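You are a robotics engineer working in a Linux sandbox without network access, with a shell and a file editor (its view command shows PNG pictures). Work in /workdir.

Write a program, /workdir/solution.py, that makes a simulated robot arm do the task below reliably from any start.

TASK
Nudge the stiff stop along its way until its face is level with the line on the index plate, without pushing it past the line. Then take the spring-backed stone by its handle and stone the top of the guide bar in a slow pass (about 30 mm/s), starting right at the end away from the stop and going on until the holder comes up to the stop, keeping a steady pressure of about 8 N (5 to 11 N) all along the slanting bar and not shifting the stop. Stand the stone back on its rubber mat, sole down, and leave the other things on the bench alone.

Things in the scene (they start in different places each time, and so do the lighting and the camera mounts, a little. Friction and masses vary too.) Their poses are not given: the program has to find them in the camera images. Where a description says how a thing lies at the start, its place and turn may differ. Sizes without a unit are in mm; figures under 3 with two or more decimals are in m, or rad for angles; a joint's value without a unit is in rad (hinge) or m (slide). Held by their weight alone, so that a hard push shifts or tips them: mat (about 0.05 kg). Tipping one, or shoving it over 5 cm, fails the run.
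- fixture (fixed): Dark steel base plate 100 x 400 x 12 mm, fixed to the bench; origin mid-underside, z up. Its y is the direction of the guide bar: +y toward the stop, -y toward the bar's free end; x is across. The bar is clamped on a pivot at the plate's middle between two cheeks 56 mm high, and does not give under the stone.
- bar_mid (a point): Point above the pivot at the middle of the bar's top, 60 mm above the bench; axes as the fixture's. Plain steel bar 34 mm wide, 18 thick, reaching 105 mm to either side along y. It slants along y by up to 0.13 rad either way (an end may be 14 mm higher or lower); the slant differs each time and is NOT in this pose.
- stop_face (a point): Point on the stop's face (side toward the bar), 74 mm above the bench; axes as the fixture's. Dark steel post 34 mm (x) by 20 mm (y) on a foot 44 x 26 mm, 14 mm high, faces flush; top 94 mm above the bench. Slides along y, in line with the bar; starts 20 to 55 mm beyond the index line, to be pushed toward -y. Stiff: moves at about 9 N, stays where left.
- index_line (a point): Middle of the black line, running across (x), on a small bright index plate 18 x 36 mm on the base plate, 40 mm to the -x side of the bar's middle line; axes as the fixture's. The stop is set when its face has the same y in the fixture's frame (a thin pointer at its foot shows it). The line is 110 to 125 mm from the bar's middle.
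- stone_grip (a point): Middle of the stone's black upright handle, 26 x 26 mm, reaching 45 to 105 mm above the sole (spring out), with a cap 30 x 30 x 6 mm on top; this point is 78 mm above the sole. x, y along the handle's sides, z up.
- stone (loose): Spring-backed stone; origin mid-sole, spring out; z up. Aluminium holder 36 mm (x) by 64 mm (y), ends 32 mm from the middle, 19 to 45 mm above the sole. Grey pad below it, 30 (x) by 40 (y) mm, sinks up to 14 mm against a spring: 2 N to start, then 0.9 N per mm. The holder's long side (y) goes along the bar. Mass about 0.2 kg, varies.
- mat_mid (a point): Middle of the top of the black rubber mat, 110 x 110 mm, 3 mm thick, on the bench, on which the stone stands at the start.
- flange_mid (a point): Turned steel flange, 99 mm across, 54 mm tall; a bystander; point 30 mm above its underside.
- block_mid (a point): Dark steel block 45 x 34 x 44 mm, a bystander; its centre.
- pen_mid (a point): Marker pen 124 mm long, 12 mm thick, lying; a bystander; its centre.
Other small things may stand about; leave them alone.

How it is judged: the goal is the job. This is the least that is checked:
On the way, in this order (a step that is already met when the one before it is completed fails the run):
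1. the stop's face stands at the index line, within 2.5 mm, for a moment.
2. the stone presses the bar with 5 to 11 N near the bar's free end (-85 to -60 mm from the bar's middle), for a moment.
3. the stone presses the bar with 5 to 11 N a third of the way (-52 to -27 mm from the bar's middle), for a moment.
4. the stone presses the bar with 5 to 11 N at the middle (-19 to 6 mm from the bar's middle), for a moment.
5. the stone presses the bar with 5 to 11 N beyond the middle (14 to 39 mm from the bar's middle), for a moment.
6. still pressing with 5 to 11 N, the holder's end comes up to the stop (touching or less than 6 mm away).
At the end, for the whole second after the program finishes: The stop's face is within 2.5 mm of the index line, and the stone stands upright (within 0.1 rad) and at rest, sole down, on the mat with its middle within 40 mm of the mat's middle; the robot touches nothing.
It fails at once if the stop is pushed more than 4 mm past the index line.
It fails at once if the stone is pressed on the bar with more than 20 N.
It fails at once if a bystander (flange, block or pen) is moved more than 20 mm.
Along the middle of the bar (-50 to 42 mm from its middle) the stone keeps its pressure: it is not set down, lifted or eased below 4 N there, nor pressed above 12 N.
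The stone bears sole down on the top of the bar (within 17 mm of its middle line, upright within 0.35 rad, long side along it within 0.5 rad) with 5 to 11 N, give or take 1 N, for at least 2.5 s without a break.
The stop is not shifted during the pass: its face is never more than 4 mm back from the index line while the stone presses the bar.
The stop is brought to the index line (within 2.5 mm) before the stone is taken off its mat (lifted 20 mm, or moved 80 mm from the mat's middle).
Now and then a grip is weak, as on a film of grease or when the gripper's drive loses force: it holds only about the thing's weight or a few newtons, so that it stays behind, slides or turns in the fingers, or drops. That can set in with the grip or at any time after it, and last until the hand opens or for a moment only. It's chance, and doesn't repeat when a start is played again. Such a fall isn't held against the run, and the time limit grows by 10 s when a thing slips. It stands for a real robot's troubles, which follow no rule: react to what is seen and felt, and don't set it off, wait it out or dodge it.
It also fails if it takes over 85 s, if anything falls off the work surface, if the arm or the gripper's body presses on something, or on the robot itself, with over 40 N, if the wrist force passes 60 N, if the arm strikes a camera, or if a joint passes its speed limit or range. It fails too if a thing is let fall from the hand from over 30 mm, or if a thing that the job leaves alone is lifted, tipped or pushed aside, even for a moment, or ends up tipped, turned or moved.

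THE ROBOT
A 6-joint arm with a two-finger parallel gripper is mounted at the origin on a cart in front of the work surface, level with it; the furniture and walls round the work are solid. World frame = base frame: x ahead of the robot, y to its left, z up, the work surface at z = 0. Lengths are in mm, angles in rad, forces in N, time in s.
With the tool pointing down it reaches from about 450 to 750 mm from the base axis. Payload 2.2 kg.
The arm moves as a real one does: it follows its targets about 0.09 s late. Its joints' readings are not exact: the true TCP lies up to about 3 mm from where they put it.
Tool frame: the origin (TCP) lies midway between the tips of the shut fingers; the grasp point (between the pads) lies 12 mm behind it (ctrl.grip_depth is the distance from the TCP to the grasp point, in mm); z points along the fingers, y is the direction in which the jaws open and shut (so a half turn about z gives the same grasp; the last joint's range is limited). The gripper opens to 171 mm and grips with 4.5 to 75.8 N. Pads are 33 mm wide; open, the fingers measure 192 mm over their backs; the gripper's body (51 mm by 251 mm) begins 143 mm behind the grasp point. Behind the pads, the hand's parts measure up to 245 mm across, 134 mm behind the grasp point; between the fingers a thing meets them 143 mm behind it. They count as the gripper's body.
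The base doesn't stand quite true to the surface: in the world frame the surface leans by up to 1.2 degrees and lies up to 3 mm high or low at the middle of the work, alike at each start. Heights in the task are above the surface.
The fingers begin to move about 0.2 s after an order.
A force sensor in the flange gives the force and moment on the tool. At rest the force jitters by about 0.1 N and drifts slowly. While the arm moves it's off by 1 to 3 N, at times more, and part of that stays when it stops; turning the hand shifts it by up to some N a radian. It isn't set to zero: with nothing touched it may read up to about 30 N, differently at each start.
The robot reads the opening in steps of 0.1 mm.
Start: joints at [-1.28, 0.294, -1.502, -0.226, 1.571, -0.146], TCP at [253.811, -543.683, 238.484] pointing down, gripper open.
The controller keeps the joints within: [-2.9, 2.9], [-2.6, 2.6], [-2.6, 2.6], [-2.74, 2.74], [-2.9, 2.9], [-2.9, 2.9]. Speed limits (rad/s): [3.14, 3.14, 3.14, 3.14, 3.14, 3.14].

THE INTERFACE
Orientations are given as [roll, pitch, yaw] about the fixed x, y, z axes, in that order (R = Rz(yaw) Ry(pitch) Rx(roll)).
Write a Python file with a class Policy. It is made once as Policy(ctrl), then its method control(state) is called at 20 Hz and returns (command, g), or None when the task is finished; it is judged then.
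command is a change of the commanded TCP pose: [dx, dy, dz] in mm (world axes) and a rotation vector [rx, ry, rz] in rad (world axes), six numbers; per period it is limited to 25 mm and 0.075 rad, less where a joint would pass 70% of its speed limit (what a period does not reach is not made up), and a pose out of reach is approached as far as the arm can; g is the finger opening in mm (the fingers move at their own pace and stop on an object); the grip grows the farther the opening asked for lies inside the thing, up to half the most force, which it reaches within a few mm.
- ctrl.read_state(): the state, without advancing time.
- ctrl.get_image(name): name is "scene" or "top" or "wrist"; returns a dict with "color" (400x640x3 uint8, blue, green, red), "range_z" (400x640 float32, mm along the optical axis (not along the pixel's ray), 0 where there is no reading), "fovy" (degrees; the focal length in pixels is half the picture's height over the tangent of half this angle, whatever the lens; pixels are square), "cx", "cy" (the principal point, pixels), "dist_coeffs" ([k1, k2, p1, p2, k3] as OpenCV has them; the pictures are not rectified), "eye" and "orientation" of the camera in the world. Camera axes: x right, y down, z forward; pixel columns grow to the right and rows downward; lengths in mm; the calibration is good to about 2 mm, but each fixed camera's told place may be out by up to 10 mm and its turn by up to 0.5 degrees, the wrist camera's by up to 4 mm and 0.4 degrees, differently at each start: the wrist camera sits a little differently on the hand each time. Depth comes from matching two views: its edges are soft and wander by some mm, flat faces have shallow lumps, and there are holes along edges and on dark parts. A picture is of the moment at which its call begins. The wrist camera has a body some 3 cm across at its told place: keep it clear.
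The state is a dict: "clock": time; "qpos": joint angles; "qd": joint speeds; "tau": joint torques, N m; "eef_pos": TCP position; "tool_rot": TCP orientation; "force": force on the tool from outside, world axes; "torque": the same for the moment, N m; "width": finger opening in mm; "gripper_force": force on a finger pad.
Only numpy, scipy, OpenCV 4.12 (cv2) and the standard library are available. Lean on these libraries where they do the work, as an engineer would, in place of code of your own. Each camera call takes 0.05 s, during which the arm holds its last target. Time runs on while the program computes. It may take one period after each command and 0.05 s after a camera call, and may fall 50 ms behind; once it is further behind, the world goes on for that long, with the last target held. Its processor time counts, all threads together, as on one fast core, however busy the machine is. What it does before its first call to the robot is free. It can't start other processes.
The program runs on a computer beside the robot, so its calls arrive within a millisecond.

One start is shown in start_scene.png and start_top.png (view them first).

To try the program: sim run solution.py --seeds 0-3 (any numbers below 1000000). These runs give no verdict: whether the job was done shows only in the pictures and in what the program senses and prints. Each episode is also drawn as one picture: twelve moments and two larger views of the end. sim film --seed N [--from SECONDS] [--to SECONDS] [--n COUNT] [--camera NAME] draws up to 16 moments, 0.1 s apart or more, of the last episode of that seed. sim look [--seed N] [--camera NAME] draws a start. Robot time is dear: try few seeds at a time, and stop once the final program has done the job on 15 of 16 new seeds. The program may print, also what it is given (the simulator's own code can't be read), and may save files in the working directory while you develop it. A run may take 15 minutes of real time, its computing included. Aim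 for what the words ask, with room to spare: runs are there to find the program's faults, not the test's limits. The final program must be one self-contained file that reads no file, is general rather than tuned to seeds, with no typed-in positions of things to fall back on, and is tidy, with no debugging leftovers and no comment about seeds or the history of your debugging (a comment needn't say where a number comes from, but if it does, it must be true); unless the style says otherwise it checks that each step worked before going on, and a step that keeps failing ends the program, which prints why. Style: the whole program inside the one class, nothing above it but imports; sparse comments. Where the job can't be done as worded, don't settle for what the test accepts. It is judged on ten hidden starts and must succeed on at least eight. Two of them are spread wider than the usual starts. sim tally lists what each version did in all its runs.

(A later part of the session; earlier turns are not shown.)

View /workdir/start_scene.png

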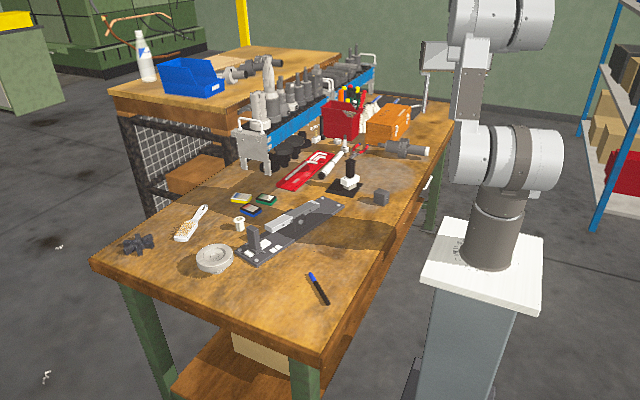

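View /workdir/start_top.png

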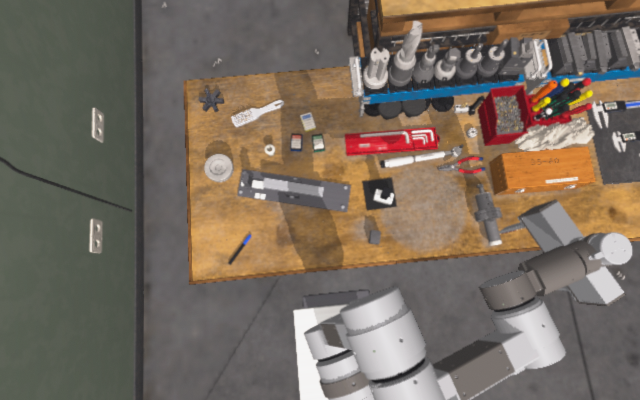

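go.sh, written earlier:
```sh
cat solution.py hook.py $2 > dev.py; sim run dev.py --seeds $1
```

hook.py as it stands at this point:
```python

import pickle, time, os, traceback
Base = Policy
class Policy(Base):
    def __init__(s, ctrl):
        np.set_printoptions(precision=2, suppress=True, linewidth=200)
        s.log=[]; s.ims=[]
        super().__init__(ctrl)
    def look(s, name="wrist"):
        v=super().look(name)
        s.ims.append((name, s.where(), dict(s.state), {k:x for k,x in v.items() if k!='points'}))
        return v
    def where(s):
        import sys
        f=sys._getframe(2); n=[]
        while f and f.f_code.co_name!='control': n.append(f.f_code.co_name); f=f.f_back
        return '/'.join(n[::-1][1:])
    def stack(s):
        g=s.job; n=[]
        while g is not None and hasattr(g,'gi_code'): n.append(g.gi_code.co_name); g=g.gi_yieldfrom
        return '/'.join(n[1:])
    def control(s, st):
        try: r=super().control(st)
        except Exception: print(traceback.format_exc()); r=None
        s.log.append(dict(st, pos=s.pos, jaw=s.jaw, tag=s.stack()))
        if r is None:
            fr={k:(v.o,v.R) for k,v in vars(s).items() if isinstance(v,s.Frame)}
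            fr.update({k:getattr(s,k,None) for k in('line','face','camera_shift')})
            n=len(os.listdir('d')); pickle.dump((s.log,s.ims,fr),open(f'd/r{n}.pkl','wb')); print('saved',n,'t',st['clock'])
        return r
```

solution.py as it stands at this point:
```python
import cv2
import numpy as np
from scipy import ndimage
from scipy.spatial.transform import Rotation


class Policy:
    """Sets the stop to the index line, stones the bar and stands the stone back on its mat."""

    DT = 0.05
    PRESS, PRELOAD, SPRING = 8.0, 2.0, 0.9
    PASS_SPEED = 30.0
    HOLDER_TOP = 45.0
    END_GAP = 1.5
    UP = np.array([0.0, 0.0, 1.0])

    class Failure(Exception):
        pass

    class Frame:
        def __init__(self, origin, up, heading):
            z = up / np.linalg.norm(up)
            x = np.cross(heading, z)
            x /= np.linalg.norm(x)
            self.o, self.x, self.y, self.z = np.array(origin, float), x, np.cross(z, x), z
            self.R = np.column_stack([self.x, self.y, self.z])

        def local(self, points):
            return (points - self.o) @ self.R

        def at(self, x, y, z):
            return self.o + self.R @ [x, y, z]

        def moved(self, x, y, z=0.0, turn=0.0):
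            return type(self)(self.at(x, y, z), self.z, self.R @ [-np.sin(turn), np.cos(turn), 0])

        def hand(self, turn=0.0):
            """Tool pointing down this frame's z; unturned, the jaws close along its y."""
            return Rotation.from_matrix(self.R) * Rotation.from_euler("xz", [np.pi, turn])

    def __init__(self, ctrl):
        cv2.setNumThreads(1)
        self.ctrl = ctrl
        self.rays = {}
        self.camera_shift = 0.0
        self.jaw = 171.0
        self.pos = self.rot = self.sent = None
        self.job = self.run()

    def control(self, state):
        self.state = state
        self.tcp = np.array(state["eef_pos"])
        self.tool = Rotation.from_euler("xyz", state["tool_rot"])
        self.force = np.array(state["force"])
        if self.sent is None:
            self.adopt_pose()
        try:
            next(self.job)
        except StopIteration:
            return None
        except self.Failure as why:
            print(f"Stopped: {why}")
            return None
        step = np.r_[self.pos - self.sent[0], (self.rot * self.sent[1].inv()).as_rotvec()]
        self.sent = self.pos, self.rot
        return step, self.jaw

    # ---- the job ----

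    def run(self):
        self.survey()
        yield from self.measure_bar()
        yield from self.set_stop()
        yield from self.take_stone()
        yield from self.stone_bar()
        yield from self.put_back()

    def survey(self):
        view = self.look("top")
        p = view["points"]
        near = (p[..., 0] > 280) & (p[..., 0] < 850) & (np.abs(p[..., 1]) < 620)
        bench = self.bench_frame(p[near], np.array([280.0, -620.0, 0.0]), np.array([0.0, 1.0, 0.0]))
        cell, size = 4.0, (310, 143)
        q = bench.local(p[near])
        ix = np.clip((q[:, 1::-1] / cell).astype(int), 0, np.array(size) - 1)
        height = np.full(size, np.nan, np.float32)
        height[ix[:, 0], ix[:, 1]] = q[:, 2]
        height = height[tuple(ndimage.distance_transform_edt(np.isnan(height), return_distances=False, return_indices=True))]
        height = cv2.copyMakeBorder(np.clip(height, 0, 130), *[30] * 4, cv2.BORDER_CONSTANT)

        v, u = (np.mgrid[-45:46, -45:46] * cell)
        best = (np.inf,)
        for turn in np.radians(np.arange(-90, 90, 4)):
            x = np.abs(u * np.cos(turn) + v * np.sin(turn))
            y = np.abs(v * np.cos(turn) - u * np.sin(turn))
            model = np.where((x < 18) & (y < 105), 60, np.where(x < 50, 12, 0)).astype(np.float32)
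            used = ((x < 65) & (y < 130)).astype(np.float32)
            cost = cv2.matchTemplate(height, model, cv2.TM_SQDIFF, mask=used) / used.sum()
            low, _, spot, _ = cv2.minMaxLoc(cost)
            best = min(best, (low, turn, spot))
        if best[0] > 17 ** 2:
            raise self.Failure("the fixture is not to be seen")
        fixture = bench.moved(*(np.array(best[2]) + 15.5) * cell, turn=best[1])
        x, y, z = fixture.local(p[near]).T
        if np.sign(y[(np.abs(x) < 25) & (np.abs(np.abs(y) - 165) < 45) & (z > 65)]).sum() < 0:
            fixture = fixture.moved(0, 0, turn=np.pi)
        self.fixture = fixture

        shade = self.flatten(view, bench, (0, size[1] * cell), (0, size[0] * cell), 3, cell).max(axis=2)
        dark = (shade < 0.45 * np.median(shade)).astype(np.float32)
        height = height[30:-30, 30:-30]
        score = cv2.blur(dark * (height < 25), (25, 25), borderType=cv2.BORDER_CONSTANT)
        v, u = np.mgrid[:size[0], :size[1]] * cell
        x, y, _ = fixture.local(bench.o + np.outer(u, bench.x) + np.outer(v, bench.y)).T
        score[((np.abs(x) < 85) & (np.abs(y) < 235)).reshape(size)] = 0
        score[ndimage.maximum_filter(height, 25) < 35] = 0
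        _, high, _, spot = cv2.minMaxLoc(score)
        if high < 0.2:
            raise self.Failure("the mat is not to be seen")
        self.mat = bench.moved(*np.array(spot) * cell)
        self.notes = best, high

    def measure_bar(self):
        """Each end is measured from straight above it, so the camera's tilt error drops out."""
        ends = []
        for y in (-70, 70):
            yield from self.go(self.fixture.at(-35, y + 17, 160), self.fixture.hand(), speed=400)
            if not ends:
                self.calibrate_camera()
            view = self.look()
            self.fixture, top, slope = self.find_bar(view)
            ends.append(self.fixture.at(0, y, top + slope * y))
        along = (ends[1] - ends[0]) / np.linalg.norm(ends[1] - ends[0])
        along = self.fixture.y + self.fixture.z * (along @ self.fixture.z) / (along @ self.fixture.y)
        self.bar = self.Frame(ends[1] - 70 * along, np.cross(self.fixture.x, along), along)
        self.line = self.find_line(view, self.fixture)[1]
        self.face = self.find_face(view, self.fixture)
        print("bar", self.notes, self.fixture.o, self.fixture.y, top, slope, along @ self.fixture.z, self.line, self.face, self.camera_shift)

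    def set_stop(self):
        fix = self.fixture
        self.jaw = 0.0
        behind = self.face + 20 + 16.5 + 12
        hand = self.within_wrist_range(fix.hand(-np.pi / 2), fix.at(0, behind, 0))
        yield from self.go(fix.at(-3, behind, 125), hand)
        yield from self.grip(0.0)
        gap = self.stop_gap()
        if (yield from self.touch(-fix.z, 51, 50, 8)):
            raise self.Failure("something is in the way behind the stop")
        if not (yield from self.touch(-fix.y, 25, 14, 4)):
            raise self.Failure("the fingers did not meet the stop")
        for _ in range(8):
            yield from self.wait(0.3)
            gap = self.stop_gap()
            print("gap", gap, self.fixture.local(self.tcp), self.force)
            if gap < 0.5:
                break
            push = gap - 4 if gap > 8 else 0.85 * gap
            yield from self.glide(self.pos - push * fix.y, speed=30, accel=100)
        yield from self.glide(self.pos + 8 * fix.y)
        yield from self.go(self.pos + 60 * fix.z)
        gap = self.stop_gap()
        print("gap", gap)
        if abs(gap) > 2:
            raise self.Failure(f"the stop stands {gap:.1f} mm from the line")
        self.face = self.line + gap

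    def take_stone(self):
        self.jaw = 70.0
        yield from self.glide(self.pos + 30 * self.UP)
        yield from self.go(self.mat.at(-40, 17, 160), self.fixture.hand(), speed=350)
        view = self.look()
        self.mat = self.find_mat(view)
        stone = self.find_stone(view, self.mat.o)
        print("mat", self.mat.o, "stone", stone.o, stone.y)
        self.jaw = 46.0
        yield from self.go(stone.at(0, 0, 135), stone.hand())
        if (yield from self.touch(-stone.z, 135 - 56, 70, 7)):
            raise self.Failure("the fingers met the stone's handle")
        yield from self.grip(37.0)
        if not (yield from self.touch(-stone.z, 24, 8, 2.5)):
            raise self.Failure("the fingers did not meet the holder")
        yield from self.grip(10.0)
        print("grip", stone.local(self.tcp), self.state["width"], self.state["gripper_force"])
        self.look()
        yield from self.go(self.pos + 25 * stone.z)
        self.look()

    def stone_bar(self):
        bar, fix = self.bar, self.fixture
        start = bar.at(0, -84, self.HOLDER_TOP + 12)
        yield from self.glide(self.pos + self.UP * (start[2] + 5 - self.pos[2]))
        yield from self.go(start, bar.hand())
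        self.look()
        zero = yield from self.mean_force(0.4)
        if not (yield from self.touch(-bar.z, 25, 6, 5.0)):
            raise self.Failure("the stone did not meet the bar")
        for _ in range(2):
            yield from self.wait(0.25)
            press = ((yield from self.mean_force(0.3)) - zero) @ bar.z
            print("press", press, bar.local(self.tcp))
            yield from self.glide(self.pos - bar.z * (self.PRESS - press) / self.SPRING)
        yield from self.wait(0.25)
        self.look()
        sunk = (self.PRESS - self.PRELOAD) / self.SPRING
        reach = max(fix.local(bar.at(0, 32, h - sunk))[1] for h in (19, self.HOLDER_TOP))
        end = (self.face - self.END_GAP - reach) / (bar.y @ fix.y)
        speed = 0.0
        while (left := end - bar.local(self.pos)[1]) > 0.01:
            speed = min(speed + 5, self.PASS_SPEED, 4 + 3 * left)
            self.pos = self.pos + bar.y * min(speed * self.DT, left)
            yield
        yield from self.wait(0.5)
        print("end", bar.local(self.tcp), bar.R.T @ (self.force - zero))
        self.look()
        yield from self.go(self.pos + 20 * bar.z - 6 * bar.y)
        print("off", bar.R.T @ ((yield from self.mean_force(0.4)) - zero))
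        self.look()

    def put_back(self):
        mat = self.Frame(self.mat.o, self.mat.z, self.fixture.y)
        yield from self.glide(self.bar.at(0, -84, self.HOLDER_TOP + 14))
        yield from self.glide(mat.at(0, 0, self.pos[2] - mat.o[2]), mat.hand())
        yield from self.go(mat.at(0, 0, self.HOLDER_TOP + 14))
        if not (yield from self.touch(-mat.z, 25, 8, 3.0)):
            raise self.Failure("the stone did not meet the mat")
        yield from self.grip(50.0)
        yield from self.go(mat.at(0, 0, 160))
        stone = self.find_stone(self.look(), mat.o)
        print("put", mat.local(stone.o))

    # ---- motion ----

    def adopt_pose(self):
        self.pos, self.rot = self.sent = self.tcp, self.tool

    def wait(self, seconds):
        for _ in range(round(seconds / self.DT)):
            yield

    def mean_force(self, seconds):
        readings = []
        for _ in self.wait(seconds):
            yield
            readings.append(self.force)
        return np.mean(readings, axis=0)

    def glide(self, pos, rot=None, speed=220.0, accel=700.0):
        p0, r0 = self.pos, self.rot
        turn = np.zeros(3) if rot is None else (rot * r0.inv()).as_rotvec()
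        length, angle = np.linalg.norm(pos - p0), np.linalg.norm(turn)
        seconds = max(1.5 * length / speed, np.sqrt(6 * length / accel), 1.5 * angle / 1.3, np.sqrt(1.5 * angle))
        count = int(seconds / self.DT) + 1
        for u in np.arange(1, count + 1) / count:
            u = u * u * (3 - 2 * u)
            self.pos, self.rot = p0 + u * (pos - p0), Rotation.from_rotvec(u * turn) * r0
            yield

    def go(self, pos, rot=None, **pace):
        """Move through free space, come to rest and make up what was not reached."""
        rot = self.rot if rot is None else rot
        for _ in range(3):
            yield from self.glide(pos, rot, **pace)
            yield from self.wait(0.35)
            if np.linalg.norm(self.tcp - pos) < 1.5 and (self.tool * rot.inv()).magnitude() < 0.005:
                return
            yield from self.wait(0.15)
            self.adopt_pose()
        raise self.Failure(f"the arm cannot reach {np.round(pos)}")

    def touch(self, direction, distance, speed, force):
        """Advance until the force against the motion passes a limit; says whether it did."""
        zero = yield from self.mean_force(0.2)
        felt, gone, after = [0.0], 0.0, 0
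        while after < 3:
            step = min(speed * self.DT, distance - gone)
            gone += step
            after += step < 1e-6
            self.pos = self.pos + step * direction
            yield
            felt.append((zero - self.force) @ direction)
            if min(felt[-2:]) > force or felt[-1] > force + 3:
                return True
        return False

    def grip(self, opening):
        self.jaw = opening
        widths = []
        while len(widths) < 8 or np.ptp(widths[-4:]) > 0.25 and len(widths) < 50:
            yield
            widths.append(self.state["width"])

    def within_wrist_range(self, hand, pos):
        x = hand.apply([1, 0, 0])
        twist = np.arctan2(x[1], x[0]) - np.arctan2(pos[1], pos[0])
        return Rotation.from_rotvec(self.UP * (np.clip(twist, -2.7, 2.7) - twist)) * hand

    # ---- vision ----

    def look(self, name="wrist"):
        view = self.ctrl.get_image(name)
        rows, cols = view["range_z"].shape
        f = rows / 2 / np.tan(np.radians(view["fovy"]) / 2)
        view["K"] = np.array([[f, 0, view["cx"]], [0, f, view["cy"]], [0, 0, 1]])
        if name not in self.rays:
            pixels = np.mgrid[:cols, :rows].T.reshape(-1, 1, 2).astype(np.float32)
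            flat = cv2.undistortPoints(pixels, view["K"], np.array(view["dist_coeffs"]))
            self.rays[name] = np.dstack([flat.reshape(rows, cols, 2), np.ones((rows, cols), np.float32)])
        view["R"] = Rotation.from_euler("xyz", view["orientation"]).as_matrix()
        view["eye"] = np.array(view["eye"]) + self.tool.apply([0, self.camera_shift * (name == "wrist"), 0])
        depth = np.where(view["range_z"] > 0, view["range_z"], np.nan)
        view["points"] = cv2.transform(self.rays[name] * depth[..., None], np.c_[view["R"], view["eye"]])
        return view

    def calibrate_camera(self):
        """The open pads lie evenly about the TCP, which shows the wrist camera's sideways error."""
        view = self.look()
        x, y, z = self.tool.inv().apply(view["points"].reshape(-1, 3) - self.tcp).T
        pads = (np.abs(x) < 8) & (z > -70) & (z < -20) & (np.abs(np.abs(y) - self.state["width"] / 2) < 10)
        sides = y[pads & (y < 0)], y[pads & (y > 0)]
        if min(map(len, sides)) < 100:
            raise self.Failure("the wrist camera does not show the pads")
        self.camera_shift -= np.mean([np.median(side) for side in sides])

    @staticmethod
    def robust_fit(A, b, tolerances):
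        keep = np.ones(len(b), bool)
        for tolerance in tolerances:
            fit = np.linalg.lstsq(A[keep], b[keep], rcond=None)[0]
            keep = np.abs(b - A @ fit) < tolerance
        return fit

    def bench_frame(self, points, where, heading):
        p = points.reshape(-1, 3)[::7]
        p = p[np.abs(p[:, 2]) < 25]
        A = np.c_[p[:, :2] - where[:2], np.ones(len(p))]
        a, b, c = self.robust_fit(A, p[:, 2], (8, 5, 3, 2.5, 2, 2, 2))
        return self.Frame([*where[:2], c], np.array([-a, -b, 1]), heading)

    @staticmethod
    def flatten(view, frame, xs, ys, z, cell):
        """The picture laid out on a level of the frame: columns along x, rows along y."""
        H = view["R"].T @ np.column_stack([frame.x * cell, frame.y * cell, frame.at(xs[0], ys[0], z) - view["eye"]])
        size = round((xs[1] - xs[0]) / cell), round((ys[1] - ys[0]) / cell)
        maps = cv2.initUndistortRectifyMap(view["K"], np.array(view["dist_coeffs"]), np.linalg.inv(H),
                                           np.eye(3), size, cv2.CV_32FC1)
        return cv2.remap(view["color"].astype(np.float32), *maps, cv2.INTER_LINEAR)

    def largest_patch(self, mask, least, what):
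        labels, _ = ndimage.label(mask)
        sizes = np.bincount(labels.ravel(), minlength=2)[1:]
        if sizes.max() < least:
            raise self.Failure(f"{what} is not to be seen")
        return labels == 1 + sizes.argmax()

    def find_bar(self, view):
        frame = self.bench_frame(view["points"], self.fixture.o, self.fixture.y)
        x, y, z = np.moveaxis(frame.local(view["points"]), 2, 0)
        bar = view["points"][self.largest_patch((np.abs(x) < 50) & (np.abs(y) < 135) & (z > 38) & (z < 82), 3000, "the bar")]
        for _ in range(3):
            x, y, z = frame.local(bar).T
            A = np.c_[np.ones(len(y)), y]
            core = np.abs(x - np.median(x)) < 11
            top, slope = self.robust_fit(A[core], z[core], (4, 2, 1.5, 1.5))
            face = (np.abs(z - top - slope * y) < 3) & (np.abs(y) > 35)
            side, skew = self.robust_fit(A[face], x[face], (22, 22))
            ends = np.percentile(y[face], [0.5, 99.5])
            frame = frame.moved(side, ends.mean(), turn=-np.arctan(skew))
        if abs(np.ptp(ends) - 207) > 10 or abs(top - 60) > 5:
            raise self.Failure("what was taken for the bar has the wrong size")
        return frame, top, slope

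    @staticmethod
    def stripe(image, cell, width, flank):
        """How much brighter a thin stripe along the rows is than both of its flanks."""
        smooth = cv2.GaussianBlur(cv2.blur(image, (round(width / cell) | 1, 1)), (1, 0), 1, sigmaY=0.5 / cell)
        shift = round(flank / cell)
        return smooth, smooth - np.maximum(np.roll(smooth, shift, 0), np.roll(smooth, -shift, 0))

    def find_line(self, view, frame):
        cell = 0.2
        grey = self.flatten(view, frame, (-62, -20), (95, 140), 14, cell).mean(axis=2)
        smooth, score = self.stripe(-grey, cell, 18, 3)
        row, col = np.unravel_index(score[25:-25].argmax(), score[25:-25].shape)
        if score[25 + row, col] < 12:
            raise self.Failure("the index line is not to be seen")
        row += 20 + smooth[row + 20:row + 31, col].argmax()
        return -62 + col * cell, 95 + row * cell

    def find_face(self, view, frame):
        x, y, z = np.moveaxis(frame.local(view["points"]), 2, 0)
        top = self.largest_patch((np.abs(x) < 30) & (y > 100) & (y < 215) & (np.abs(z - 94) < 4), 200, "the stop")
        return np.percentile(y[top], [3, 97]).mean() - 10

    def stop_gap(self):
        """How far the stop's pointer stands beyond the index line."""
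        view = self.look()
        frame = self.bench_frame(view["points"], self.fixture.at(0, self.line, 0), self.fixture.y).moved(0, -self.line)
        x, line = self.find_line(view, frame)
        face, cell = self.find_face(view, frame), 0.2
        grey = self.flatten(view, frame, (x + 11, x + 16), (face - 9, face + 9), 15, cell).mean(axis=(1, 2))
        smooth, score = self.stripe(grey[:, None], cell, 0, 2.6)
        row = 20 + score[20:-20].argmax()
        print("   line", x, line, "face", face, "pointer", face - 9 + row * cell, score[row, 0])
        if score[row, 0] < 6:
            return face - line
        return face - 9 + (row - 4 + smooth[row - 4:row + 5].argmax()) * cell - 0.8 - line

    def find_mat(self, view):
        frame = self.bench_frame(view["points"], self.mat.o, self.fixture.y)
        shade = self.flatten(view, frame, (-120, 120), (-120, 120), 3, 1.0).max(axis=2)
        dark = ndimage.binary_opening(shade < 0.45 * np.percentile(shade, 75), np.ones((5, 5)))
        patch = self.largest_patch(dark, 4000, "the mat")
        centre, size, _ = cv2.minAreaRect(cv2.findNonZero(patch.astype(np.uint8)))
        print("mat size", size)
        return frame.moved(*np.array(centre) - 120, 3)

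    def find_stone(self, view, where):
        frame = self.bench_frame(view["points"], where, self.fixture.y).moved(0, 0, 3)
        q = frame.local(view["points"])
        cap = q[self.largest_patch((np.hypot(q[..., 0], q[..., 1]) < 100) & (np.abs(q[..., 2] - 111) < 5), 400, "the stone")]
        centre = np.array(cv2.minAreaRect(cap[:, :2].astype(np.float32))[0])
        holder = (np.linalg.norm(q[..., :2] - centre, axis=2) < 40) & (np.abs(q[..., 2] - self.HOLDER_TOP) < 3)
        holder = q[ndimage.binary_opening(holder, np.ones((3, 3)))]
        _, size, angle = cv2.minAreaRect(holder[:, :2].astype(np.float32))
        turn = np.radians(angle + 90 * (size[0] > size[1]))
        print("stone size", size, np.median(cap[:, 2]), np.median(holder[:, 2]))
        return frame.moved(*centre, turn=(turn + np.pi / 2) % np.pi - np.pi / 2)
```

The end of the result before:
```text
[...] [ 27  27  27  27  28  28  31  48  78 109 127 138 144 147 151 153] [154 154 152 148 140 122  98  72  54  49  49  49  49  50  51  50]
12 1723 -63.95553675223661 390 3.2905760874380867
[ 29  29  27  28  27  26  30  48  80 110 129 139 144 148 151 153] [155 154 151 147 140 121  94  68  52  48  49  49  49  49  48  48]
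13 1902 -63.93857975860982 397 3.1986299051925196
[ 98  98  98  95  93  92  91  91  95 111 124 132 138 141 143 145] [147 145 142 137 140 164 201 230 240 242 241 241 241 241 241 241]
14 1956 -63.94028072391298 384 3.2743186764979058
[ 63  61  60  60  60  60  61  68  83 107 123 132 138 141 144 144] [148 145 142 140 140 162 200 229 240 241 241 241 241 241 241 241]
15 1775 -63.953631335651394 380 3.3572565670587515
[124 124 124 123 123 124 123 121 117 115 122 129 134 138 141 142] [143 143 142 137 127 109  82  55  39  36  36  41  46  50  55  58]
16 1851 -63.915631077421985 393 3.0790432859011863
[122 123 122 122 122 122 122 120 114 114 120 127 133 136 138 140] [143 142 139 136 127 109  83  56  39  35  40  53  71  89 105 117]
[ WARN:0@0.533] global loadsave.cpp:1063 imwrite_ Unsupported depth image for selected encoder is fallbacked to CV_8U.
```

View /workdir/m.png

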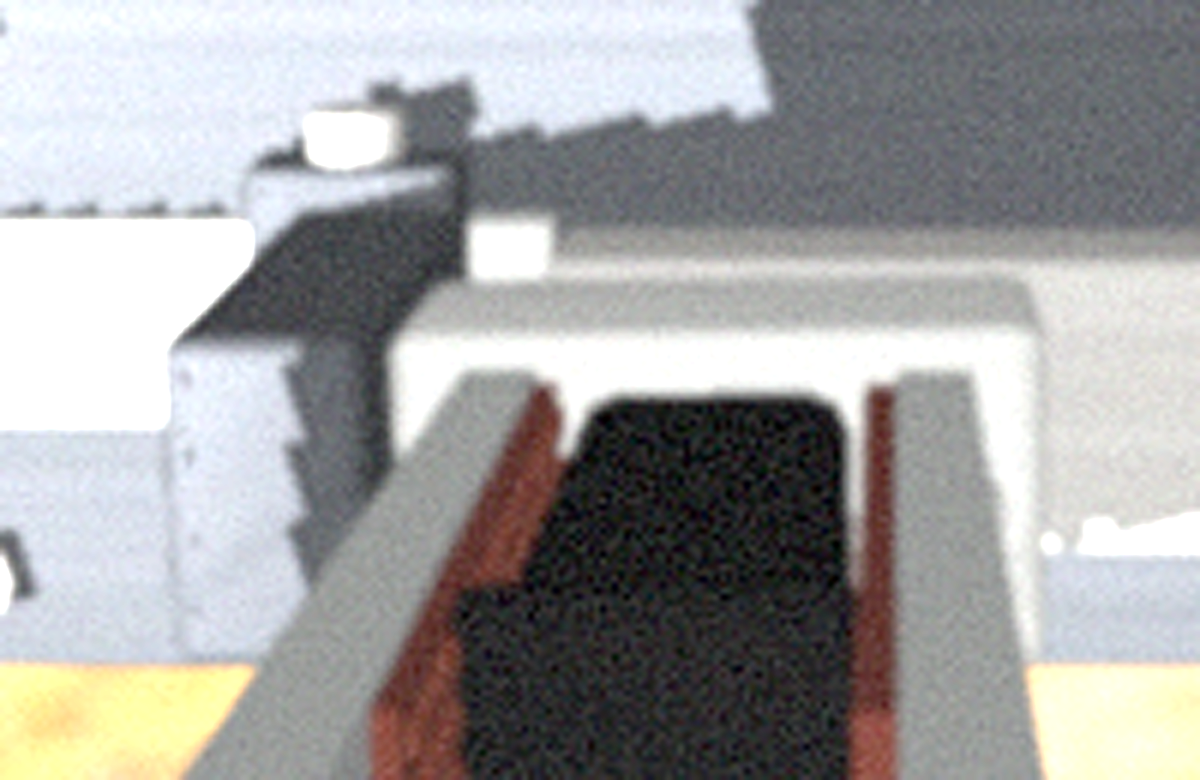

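```bash
cd /workdir; python3 - <<'E'
s=open('solution.py').read()
def cut(a,b,new):
    global s
    i=s.index(a); j=s.index(b,i) if b else len(s); s=s[:i]+new+s[j:]
def rep(a,b):
    global s
    assert s.count(a)==1,(a,s.count(a)); s=s.replace(a,b)
rep("""    HOLDER_TOP = 45.0
    END_GAP = 1.5
""","""    PASS_START = -84.0
    HOLDER_TOP, CAP_TOP = 45.0, 111.0
    CLEARANCE = 9.0
    BESIDE_BAR = -152.0
""")
rep("""    class Frame:""","""    class Slip(Exception):
        pass

    class Frame:""")
rep("""        self.jaw = 171.0
""","""        self.jaw = 171.0
        self.terrain = np.zeros((0, 3))
        self.hold = None
""")
rep("""        if self.sent is None:
""","""        self.torque = np.array(state["torque"])
        if self.sent is None:
""")
rep("""        yield from self.take_stone()
        yield from self.stone_bar()
        yield from self.put_back()
""","""        yield from self.measure_mat()
        yield from self.with_stone(self.stone_bar)
        yield from self.with_stone(self.put_back)
        yield from self.set_stop()
""")
rep("""            ends.append(""","""            self.remember_terrain(view, self.mat.o, 100)
            ends.append(""")
cut("    def set_stop(","    # ---- motion",'''    def set_stop(self):
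        fix = self.fixture
        self.jaw = 0.0
        behind = self.face + 20 + 16.5 + 12
        hand = self.within_wrist_range(fix.hand(-np.pi / 2), fix.at(0, behind, 0))
        for attempt in range(4):
            yield from self.go(fix.at(-3, behind, 130), hand, speed=350)
            gap = self.stop_gap()
            print("gap", gap)
            self.face = self.line + gap
            if gap < -2.5:
                raise self.Failure(f"the stop stands {-gap:.1f} mm past the line")
            if gap < 1.3:
                return
            if attempt == 3:
                raise self.Failure(f"the stop stays {gap:.1f} mm short of the line")
            yield from self.grip(0.0)
            if (yield from self.touch(-fix.z, 56, 60, 8)):
                raise self.Failure("something is in the way behind the stop")
            if (yield from self.touch(-fix.y, 25, 12, 4)):
                yield from self.nudge()
            yield from self.glide(self.pos + 10 * fix.y)
            behind = fix.local(self.pos)[1]

    def nudge(self):
        """Push in shrinking steps, reading the pointer after each."""
        zero = self.force
        for _ in range(8):
            yield from self.wait(0.3)
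            gap = self.stop_gap()
            print("  nudge", gap, self.fixture.local(self.tcp), self.fixture.local(self.pos), self.force - zero)
            if gap < 0.5:
                return
            push = gap - 4 if gap > 8 else 0.85 * gap
            for _ in self.glide(self.pos - push * self.fixture.y, speed=30, accel=100):
                yield
                if np.linalg.norm(self.force - zero) > 25:
                    raise self.Failure("the stop is jammed")

    def measure_mat(self):
        self.jaw = 60.0
        yield from self.glide(self.pos + 30 * self.UP)
        yield from self.go(self.mat.at(-45, 17, 160), self.fixture.hand(), speed=350)
        view = self.look()
        self.mat = self.find_mat(view)
        self.remember_terrain(view, self.find_stone(view, self.mat.o).o, 55)

    def with_stone(self, step):
        for _ in range(5):
            try:
                if self.hold is None:
                    yield from self.take_stone()
                return (yield from step())
            except self.Slip as what:
                print(f"{what} at {self.state['clock']:.1f} s; gripping it again")
                yield from self.regrip()
        raise self.Failure("the stone keeps slipping")

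    def take_stone(self):
        stone = self.find_stone(self.look(), self.tcp)
        self.jaw = 44.0
        above = stone.at(0, 0, self.CAP_TOP + 14)
        yield from self.go(above, stone.hand())
        yield from self.grip(44.0)
        if (yield from self.touch(-stone.z, 14 + self.CAP_TOP - self.HOLDER_TOP - 9, 70, 7)):
            raise self.Slip("The fingers met the stone's cap")
        yield from self.close_on_stone()

    def close_on_stone(self):
        """With the fingertips resting on the holder, the pressure does not hang on the pads' friction."""
        yield from self.grip(36.0)
        if not (yield from self.touch(self.rot.apply(self.UP), 22, 8, 2.5)):
            raise self.Slip("The fingers did not meet the holder")
        yield from self.grip(10.0)
        view = self.look()
        cap = self.find_cap(view)
        print("grip", cap, self.state["width"], self.state["gripper_force"])
        if cap is None or not 25 < self.state["width"] < 32 or abs(cap[0]) > 8 or abs(cap[2] + 66) > 7:
            raise self.Slip("The stone is not seated in the hand")
        x, y, z = np.moveaxis(self.in_hand(view), 2, 0)
        on_cap = (np.abs(x - cap[0]) < 10) & (np.abs(y) < 9) & (np.abs(z - cap[2]) < 3)
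        on_holder = (x - cap[0] > 8) & (np.abs(y) < 30) & (np.abs(z - cap[2] - 66) < 4)
        self.hold = {"cap": cap, "depth": view["range_z"], "patches": (on_cap, on_holder)}

    def check_hold(self):
        depth = self.ctrl.get_image("wrist")["range_z"]
        for patch in self.hold["patches"]:
            seen = patch & (depth > 0)
            self.note(seen.sum(), np.median(np.abs(depth[seen] - self.hold["depth"][seen])))
            if seen.sum() > 40 and np.median(np.abs(depth[seen] - self.hold["depth"][seen])) > 2.5:
                raise self.Slip("The stone slipped")
        if self.state["width"] < 22:
            raise self.Slip("The stone left the hand")

    def regrip(self):
        """Stand the stone on what is below and close on it again; failing that, let go and stand back."""
        self.hold = None
        yield from self.wait(0.3)
        down = self.rot.apply(self.UP)
        if 22 < self.state["width"] < 34:
            yield from self.touch(down, self.fixture.local(self.tcp)[2] - 35, 25, 3.0)
            yield from self.grip(36.0)
            cap = self.find_cap(self.look())
            print("regrip cap", cap)
            if cap is not None and abs(cap[0]) < 7:
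                if cap[2] > -54:
                    yield from self.touch(down, cap[2] + 66 - 9, 50, 5.0)
                else:
                    yield from self.glide(self.pos - 5 * down)
                try:
                    return (yield from self.close_on_stone())
                except self.Slip:
                    pass
        yield from self.grip(60.0)
        x, y, z = self.fixture.local(self.pos)
        yield from self.glide(self.pos - 75 * down)
        yield from self.go(self.fixture.at(x - 30, y, 205), self.fixture.hand())

    def sole_at(self, frame, y, z):
        """Where the TCP has to be for the sole to stand z above the frame's y axis."""
        x, _, cap = self.hold["cap"]
        return frame.at(-x, y, z + cap + self.CAP_TOP)

    def over_bar(self):
        x, y, z = self.bar.local(self.pos)
        return abs(x) < 20 and y > -125 and z > 25

    def carry(self, pos, rot=None, speed=140.0):
        for _ in self.glide(pos, rot, speed, accel=300, period=2 * self.DT):
            yield
            self.check_hold()

    def cross_bench(self, goal):
        """Carry the stone to above a frame's origin, just clear of what lies on the way."""
        start, end = self.fixture.local(self.pos), self.fixture.local(goal.o)
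        way = end[:2] - start[:2]
        share = np.clip((self.terrain[:, :2] - start[:2]) @ way / (way @ way + 1e-6), 0, 1)
        off = np.linalg.norm(self.terrain[:, :2] - start[:2] - np.outer(share, way), axis=1)
        level = np.sort(np.r_[self.terrain[off < 42, 2], [3.0] * 5])[-5] + self.CLEARANCE
        print("level", level)
        target = self.sole_at(goal, 0, level - end[2])
        yield from self.carry(self.fixture.at(*start[:2], self.fixture.local(target)[2]), speed=90)
        yield from self.carry(target, goal.hand())

    def stone_bar(self):
        bar = self.bar
        if self.over_bar():
            yield from self.lift_off()
        else:
            yield from self.cross_bench(self.fixture.moved(0, self.BESIDE_BAR))
            yield from self.carry(self.sole_at(bar, self.BESIDE_BAR, self.CLEARANCE), bar.hand(), 90)
        yield from self.carry(self.sole_at(bar, self.PASS_START, self.CLEARANCE), bar.hand(), 100)
        yield from self.wait(0.4)
        zero = yield from self.mean_force(0.4)
        self.check_hold()
        if not (yield from self.touch(-bar.z, self.CLEARANCE + 14, 8, 5.5)):
            raise self.Slip("The stone did not meet the bar")
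        for _ in range(5):
            yield from self.wait(0.2)
            press = ((yield from self.mean_force(0.3)) - zero) @ bar.z
            print("press", press, bar.local(self.tcp))
            if abs(press - self.PRESS) < 0.5:
                break
            yield from self.glide(self.pos - bar.z * np.clip((self.PRESS - press) / self.SPRING, -4, 4), accel=100)
        else:
            raise self.Slip("The pressure did not settle")
        self.check_hold()
        yield from self.make_pass(zero, bar.local(self.tcp)[2] + (press - self.PRESS) / self.SPRING)

    def make_pass(self, zero, height):
        """Follow the measured slant; the force sensor errs in motion, so it only trims the height."""
        bar, fix = self.bar, self.fixture
        sunk = (self.PRESS - self.PRELOAD) / self.SPRING
        reach = max(fix.local(bar.at(0, 32, h - sunk))[1] for h in (19, self.HOLDER_TOP))
        end = (self.face - reach) / (bar.y @ fix.y)
        speed, trim, drag, presses = 0.0, 0.0, [], []
        while True:
            _, y, z = bar.local(self.tcp)
            press = (self.force - zero) @ bar.z
            presses.append(press)
            drag.append(-self.torque @ bar.x)
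            if y > end - 8 and drag[-1] - np.median(drag[-24:-4]) > 0.3:
                break
            if y > end + 5:
                raise self.Failure("the holder did not meet the stop")
            if np.linalg.norm(self.force - zero) > 17:
                raise self.Failure("the stone caught on the bar")
            trim += self.DT * (1.2 * (press - self.PRESS) / self.SPRING - 0.8 * trim)
            speed = min(speed + 6, np.clip(3.5 * (end - y) - 4, 6, self.PASS_SPEED))
            self.pos = self.pos + bar.y * speed * self.DT + bar.z * 0.15 * (height + trim - z)
            yield
        print("end", y - end, trim, "press", np.percentile(presses, [0, 5, 50, 95, 100]), "drag", np.array(drag[-6:]))
        yield from self.wait(0.3)
        print("at stop", bar.R.T @ (self.force - zero), bar.local(self.tcp)[1] - end)
        yield from self.glide(self.pos - 7 * bar.y, accel=150)
        self.zero = zero

    def lift_off(self):
        y = self.bar.local(self.pos)[1]
        yield from self.carry(self.sole_at(self.bar, y - 3, self.CLEARANCE), self.bar.hand(), 40)

    def put_back(self):
        mat = self.Frame(self.mat.o, self.mat.z, self.fixture.y)
        if self.over_bar():
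            yield from self.lift_off()
            yield from self.carry(self.sole_at(self.bar, self.BESIDE_BAR, self.CLEARANCE))
        yield from self.cross_bench(mat)
        yield from self.carry(self.sole_at(mat, 0, 6), speed=60)
        if not (yield from self.touch(-mat.z, 18, 10, 3.0)):
            raise self.Slip("The stone did not meet the mat")
        self.hold = None
        yield from self.grip(56.0)
        yield from self.go(mat.at(0, 0, 160), speed=150)
        x, y, z = mat.local(self.find_stone(self.look(), mat.o).o)
        print("put", x, y, z)
        if np.hypot(x, y) > 25 or abs(z) > 4:
            raise self.Slip("The stone does not stand on the mat")

    def note(self, *a):
        pass

''')
cut("    def glide(","    def go(",'''    def glide(self, pos, rot=None, speed=220.0, accel=550.0, period=DT):
        p0, r0 = self.pos, self.rot
        turn = np.zeros(3) if rot is None else (rot * r0.inv()).as_rotvec()
        length, angle = np.linalg.norm(pos - p0), np.linalg.norm(turn)
        seconds = max(1.5 * length / speed, np.sqrt(6 * length / accel), 1.5 * angle / 0.068 * period, np.sqrt(1.5 * angle))
        count = int(seconds / period) + 1
        for u in np.arange(1, count + 1) / count:
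            u = u * u * (3 - 2 * u)
            self.pos, self.rot = p0 + u * (pos - p0), Rotation.from_rotvec(u * turn) * r0
            yield

''')
rep("""        felt, gone, after = [0.0], 0.0, 0
        while after < 3:
            step = min(speed * self.DT, distance - gone)
""","""        felt, gone, step, after = [0.0], 0.0, 0.0, 0
        while after < 3:
            left = max(distance - gone, 0)
            step = min(speed * self.DT, step + 0.6, np.sqrt(left), left)
""")
rep("""        self.jaw = opening
        widths = []
""","""        if self.jaw == opening and abs(self.state["width"] - opening) < 1.5:
            return
        self.jaw = opening
        widths = []
""")
rep("""        x, y, z = self.tool.inv().apply(view["points"].reshape(-1, 3) - self.tcp).T
""","""        x, y, z = np.moveaxis(self.in_hand(view), 2, 0)
""")
rep("""    def calibrate_camera(""","""    def in_hand(self, view):
        return (view["points"] - self.tcp) @ self.tool.as_matrix()

    def remember_terrain(self, view, stone, radius):
        p = view["points"][::2, ::2].reshape(-1, 3)
        q = self.fixture.local(p[np.linalg.norm(p[:, :2] - stone[:2], axis=1) > radius])
        self.terrain = np.r_[self.terrain, q[(q[:, 2] > 6) & (q[:, 2] < 135)]]

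    def calibrate_camera(""")
cut("    def find_stone(",None,'''    def find_stone(self, view, where):
        """The sole's frame of the stone standing near a place, on the bench or on the bar."""
        frame = self.bench_frame(view["points"], where, self.fixture.y)
        q = frame.local(view["points"])
        tall = (np.hypot(q[..., 0], q[..., 1]) < 160) & (q[..., 2] > 104) & (q[..., 2] < frame.local(self.tcp)[2] - 12)
        if np.median(q[self.largest_patch(tall, 300, "the standing stone")][:, 2]) > 145:
            frame = self.Frame(frame.o, self.bar.z, self.bar.y)
        z = frame.local(view["points"][self.largest_patch(tall, 300, "the standing stone")])[:, 2]
        frame = frame.moved(0, 0, np.percentile(z, 75) - self.CAP_TOP)
        q = frame.local(view["points"])
        cap = q[self.largest_patch(tall & (np.abs(q[..., 2] - self.CAP_TOP) < 4), 200, "the stone's cap")]
        centre = np.array(cv2.minAreaRect(cap[:, :2].astype(np.float32))[0])
        holder = (np.linalg.norm(q[..., :2] - centre, axis=2) < 38) & (np.abs(q[..., 2] - self.HOLDER_TOP) < 3)
        holder = q[ndimage.binary_opening(holder, np.ones((3, 3)))]
        if len(holder) < 200:
            raise self.Failure("the stone's holder is not to be seen")
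        _, size, angle = cv2.minAreaRect(holder[:, :2].astype(np.float32))
        turn = np.radians(angle + 90 * (size[0] > size[1]))
        print("stone size", size, len(cap), np.median(cap[:, 2]), np.median(holder[:, 2]), turn)
        return frame.moved(*centre, turn=(turn + np.pi / 2) % np.pi - np.pi / 2)

    def find_cap(self, view):
        """The middle of the cap's top between the fingers, in the tool's frame, or None."""
        x, y, z = np.moveaxis(self.in_hand(view), 2, 0)
        between = (np.abs(x) < 35) & (np.abs(y) < 9) & (z > -85) & (z < 15)
        if between.sum() < 150:
            return None
        top = between & (np.abs(z - np.percentile(z[between], 20)) < 3)
        edges = np.percentile(x[top], [1, 99])
        return np.array([edges.mean(), 0, np.median(z[top])]) if 20 < np.ptp(edges) < 36 else None
''')
open('solution.py','w').write(s)
h=open('hook.py').read()
h=h.replace("    def where(s):","""    def note(s,*a): s.notes2.append((s.state['clock'],)+a)
    def check_hold(s):
        try: super().check_hold()
        except s.Slip:
            s.look(); raise
    def where(s):""").replace("s.log=[];","s.log=[]; s.notes2=[];").replace("            n=len(","            fr['notes']=s.notes2; a=np.array(s.notes2).reshape(-1,2,3); print('hold: min px',a[...,1].min(0,initial=1e4),'max dev',a[...,2].max(0,initial=0))\n            n=len(")
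open('hook.py','w').write(h)
E
sh go.sh 3-5
```

```text
seed 3: ran (62.18 s, 0.68 s of it while the program computed)
  peaks (forces smoothed over 0.04 s; joint_speed as a share of its limit): {'wrist_N': 13.68, 'joint_speed': 0.53}
  printed:
    bar ((146.912109375, np.float64(-0.03490658503988659), (56, 169)), 0.656000018119812) [561.04 122.88   6.55] [0.05 1.   0.01] 60.04254788158547 -0.01669066864881659 -0.020379869500745256 111.8 151.9522333567342 -0.17345859491479843
       line -40.4 111.0 face 152.25684778059315 pointer 153.65684778059315 37.497936
    gap 41.85684778059314
       line -39.8 111.2 face 153.01363248097044 pointer 153.61363248097044 45.397755
      nudge 41.61363248097042 [ -3.45 189.58  74.43] [ -3.   186.05  74.  ] [ 0.92  1.36 -1.69]
       line -40.4 111.0 face 116.05191971113899 pointer 116.65191971113899 47.942883
      nudge 4.85191971113899 [ -3.57 152.6   74.53] [ -3.   148.44  74.  ] [ 1.42  2.09 -1.81]
       line -40.4 111.0 face 111.83828590993386 pointer 112.63828590993386 47.782753
      nudge 0.8382859099338589 [ -3.62 148.53  74.49] [ -3.   144.31  74.  ] [ 0.29  1.72 -2.08]
       line -40.8 111.0 face 111.32287391885097 pointer 111.92287391885097 48.910015
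      nudge 0.12287391885097065 [ -3.59 147.9   74.56] [ -3.  143.6  74. ] [ 0.76  1.42 -1.62]
       line -40.8 111.0 face 110.48419602130792 pointer 111.88419602130793 39.61601
    gap 0.0841960213079318
    mat size (131.66326904296875, 127.70348358154297)
    stone size (61.917022705078125, 32.01980972290039) 1550 110.51218640904057 44.683722301723996 2.0966096207081373
    stone size (61.493892669677734, 33.329986572265625) 1545 110.4838459958445 44.6605297471898 2.161535191107829
    grip [  2.08   0.   -67.42] 28.798000000000002 37.92589464642333
    level 137.45666491954847
    press 6.73025052559634 [ -1.49 -83.65  39.35]
    press 8.44771876682687 [ -1.72 -83.65  37.7 ]
    end -0.37734860172636786 -0.3018669562351179 press [6.99 7.28 7.78 8.51 8.7 ] drag [0.48 0.47 0.5  0.65 0.78 0.92]
    at stop [-1.83 -4.42  8.77] -0.3113662557925352
    level 137.45666491954847
    stone size (60.42148971557617, 32.51908874511719) 1263 110.53488197432709 44.937529492875896 3.0904302664141174
    put -1.3049901923571237 0.9405397223833919 0.5199141740407158
       line -41.0 111.0 face 110.93629295568999 pointer 111.73629295568999 39.016544
    gap -0.06370704431000718
    hold: min px [1299. 1083.] max dev [0.64 0.84]
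    saved 5 t 60.8333
seed 4: ran (54.53 s, 0.47 s of it while the program computed)
  peaks (forces smoothed over 0.04 s; joint_speed as a share of its limit): {'wrist_N': 14.14, 'joint_speed': 0.54}
  printed:
    bar ((130.35769653320312, np.float64(-0.3141592653589793), (37, 154)), 0.6287999749183655) [495.22  55.26  -0.76] [0.26 0.97 0.01] 60.295086654994 -0.01710670425565806 -0.018465179427350112 118.0 147.76971820376755 -0.31846244485585373
       line -41.2 116.6 face 147.1464024954054 pointer 148.9464024954054 39.111183
    gap 31.546402495405403
       line -41.4 116.8 face 148.55841620179984 pointer 148.95841620179985 44.245476
      nudge 31.55841620179983 [ -3.42 185.49  74.57] [ -3.   182.47  74.  ] [ 1.59  1.5  -1.42]
       line -41.4 116.8 face 121.18433726257842 pointer 121.78433726257842 45.212273
      nudge 4.384337262578427 [ -3.54 158.21  74.58] [ -3.   154.91  74.  ] [ 2.01  1.41 -2.69]
       line -41.4 116.8 face 117.27837382820022 pointer 118.07837382820021 45.07528
      nudge 0.478373828200219 [ -3.57 154.47  74.55] [ -3.   151.18  74.  ] [ 2.18  2.08 -2.51]
       line -41.4 116.8 face 116.47166865748396 pointer 118.07166865748397 45.29937
    gap 0.47166865748397413
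    mat size (109.4610595703125, 109.94547271728516)
    stone size (61.15394592285156, 34.21702575683594) 1808 110.53344830483974 44.77947278181075 2.481397482783158
    stone size (59.97425079345703, 34.41143798828125) 1751 110.53669085983486 44.582956907616506 2.4634821983931134
    grip [  0.73   0.   -61.84] 28.798000000000002 38.49147484463174
    level 57.895183358563166
    press 6.984169678265156 [ -0.16 -83.66  45.76]
    press 8.174979771758759 [ -0.24 -83.72  44.55]
    end -0.3062865494450904 -0.14883165922840333 press [6.91 7.19 7.86 8.41 8.83] drag [0.6  0.59 0.59 0.73 0.84 1.  ]
    at stop [-0.72 -4.07  8.73] -0.3053852130458097
    level 57.895183358563166
    stone size (60.59815979003906, 34.79808807373047) 1452 110.53031473048564 44.487541544485026 3.0811052078572048
    put -1.3354537226317407 0.24837849894327485 1.0895282126103467
       line -41.599999999999994 116.8 face 116.25402268273899 pointer 117.85402268273899 44.284813
    gap 0.25402268273899153
    hold: min px [1167.  966.] max dev [0.67 0.95]
    saved 4 t 53.175
seed 5: ran (45.18 s, 0.38 s of it while the program computed)
  peaks (forces smoothed over 0.04 s; joint_speed as a share of its limit): {'wrist_N': 13.54, 'joint_speed': 0.53}
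  printed:
    bar ((115.68759155273438, np.float64(-0.17453292519943295), (32, 178)), 0.6976000070571899) [468.62 148.21   2.63] [0.18 0.98 0.01] 60.15547367887126 -0.016915498183484836 -0.016528661408132958 124.2 143.81731251436454 -1.391058807401528
       line -44.4 120.6 face 141.12704580326456 pointer 142.32704580326455 104.50709
    gap 20.927045803264548
       line -44.2 120.8 face 141.70278514311423 pointer 142.70278514311423 121.40278
      nudge 21.102785143114218 [ -3.5  181.31  74.69] [ -3.   178.52  74.  ] [ 1.32  1.42 -1.56]
       line -44.4 120.8 face 124.8024504494586 pointer 125.8024504494586 121.270744
      nudge 4.4024504494586125 [ -3.59 164.55  74.81] [ -3.   161.41  74.  ] [ 1.43  2.27 -1.76]
       line -44.4 120.8 face 121.3332082001269 pointer 122.1332082001269 121.87667
      nudge 0.5332082001269072 [ -3.6  160.83  74.79] [ -3.   157.67  74.  ] [ 1.77  2.05 -2.46]
       line -44.599999999999994 120.8 face 120.71836980400053 pointer 121.71836980400053 121.42005
      nudge 0.11836980400053676 [ -3.62 160.36  74.75] [ -3.   157.22  74.  ] [ 1.82  2.3  -1.98]
       line -45.2 120.8 face 120.04339602849728 pointer 121.44339602849729 117.91806
    gap -0.15660397150270455
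    mat size (116.8491439819336, 111.18223571777344)
    stone size (33.85715103149414, 20.60941505432129) 1649 110.5262674479254 44.66686215576355 2.8792867325513107
    stone size (32.7522087097168, 20.392498016357422) 1625 110.5714966571351 44.68221166812242 2.8013292163839116
    grip [  1.72   0.   -64.1 ] 28.919 39.873404432937605
    level 135.44770559887098
    press 6.387563499577539 [ -1.14 -83.59  42.31]
    press 8.396126895559517 [ -1.44 -83.66  40.3 ]
    Stopped: the holder did not meet the stop
    hold: min px [1328. 1963.] max dev [0.65 0.75]
    saved 3 t 43.8833
seed 3 drawn, picture: /workdir/pics/film_6_3.png
seed 4 drawn, picture: /workdir/pics/film_6_4.png
seed 5 drawn, picture: /workdir/pics/film_6_5.png
3 run
```

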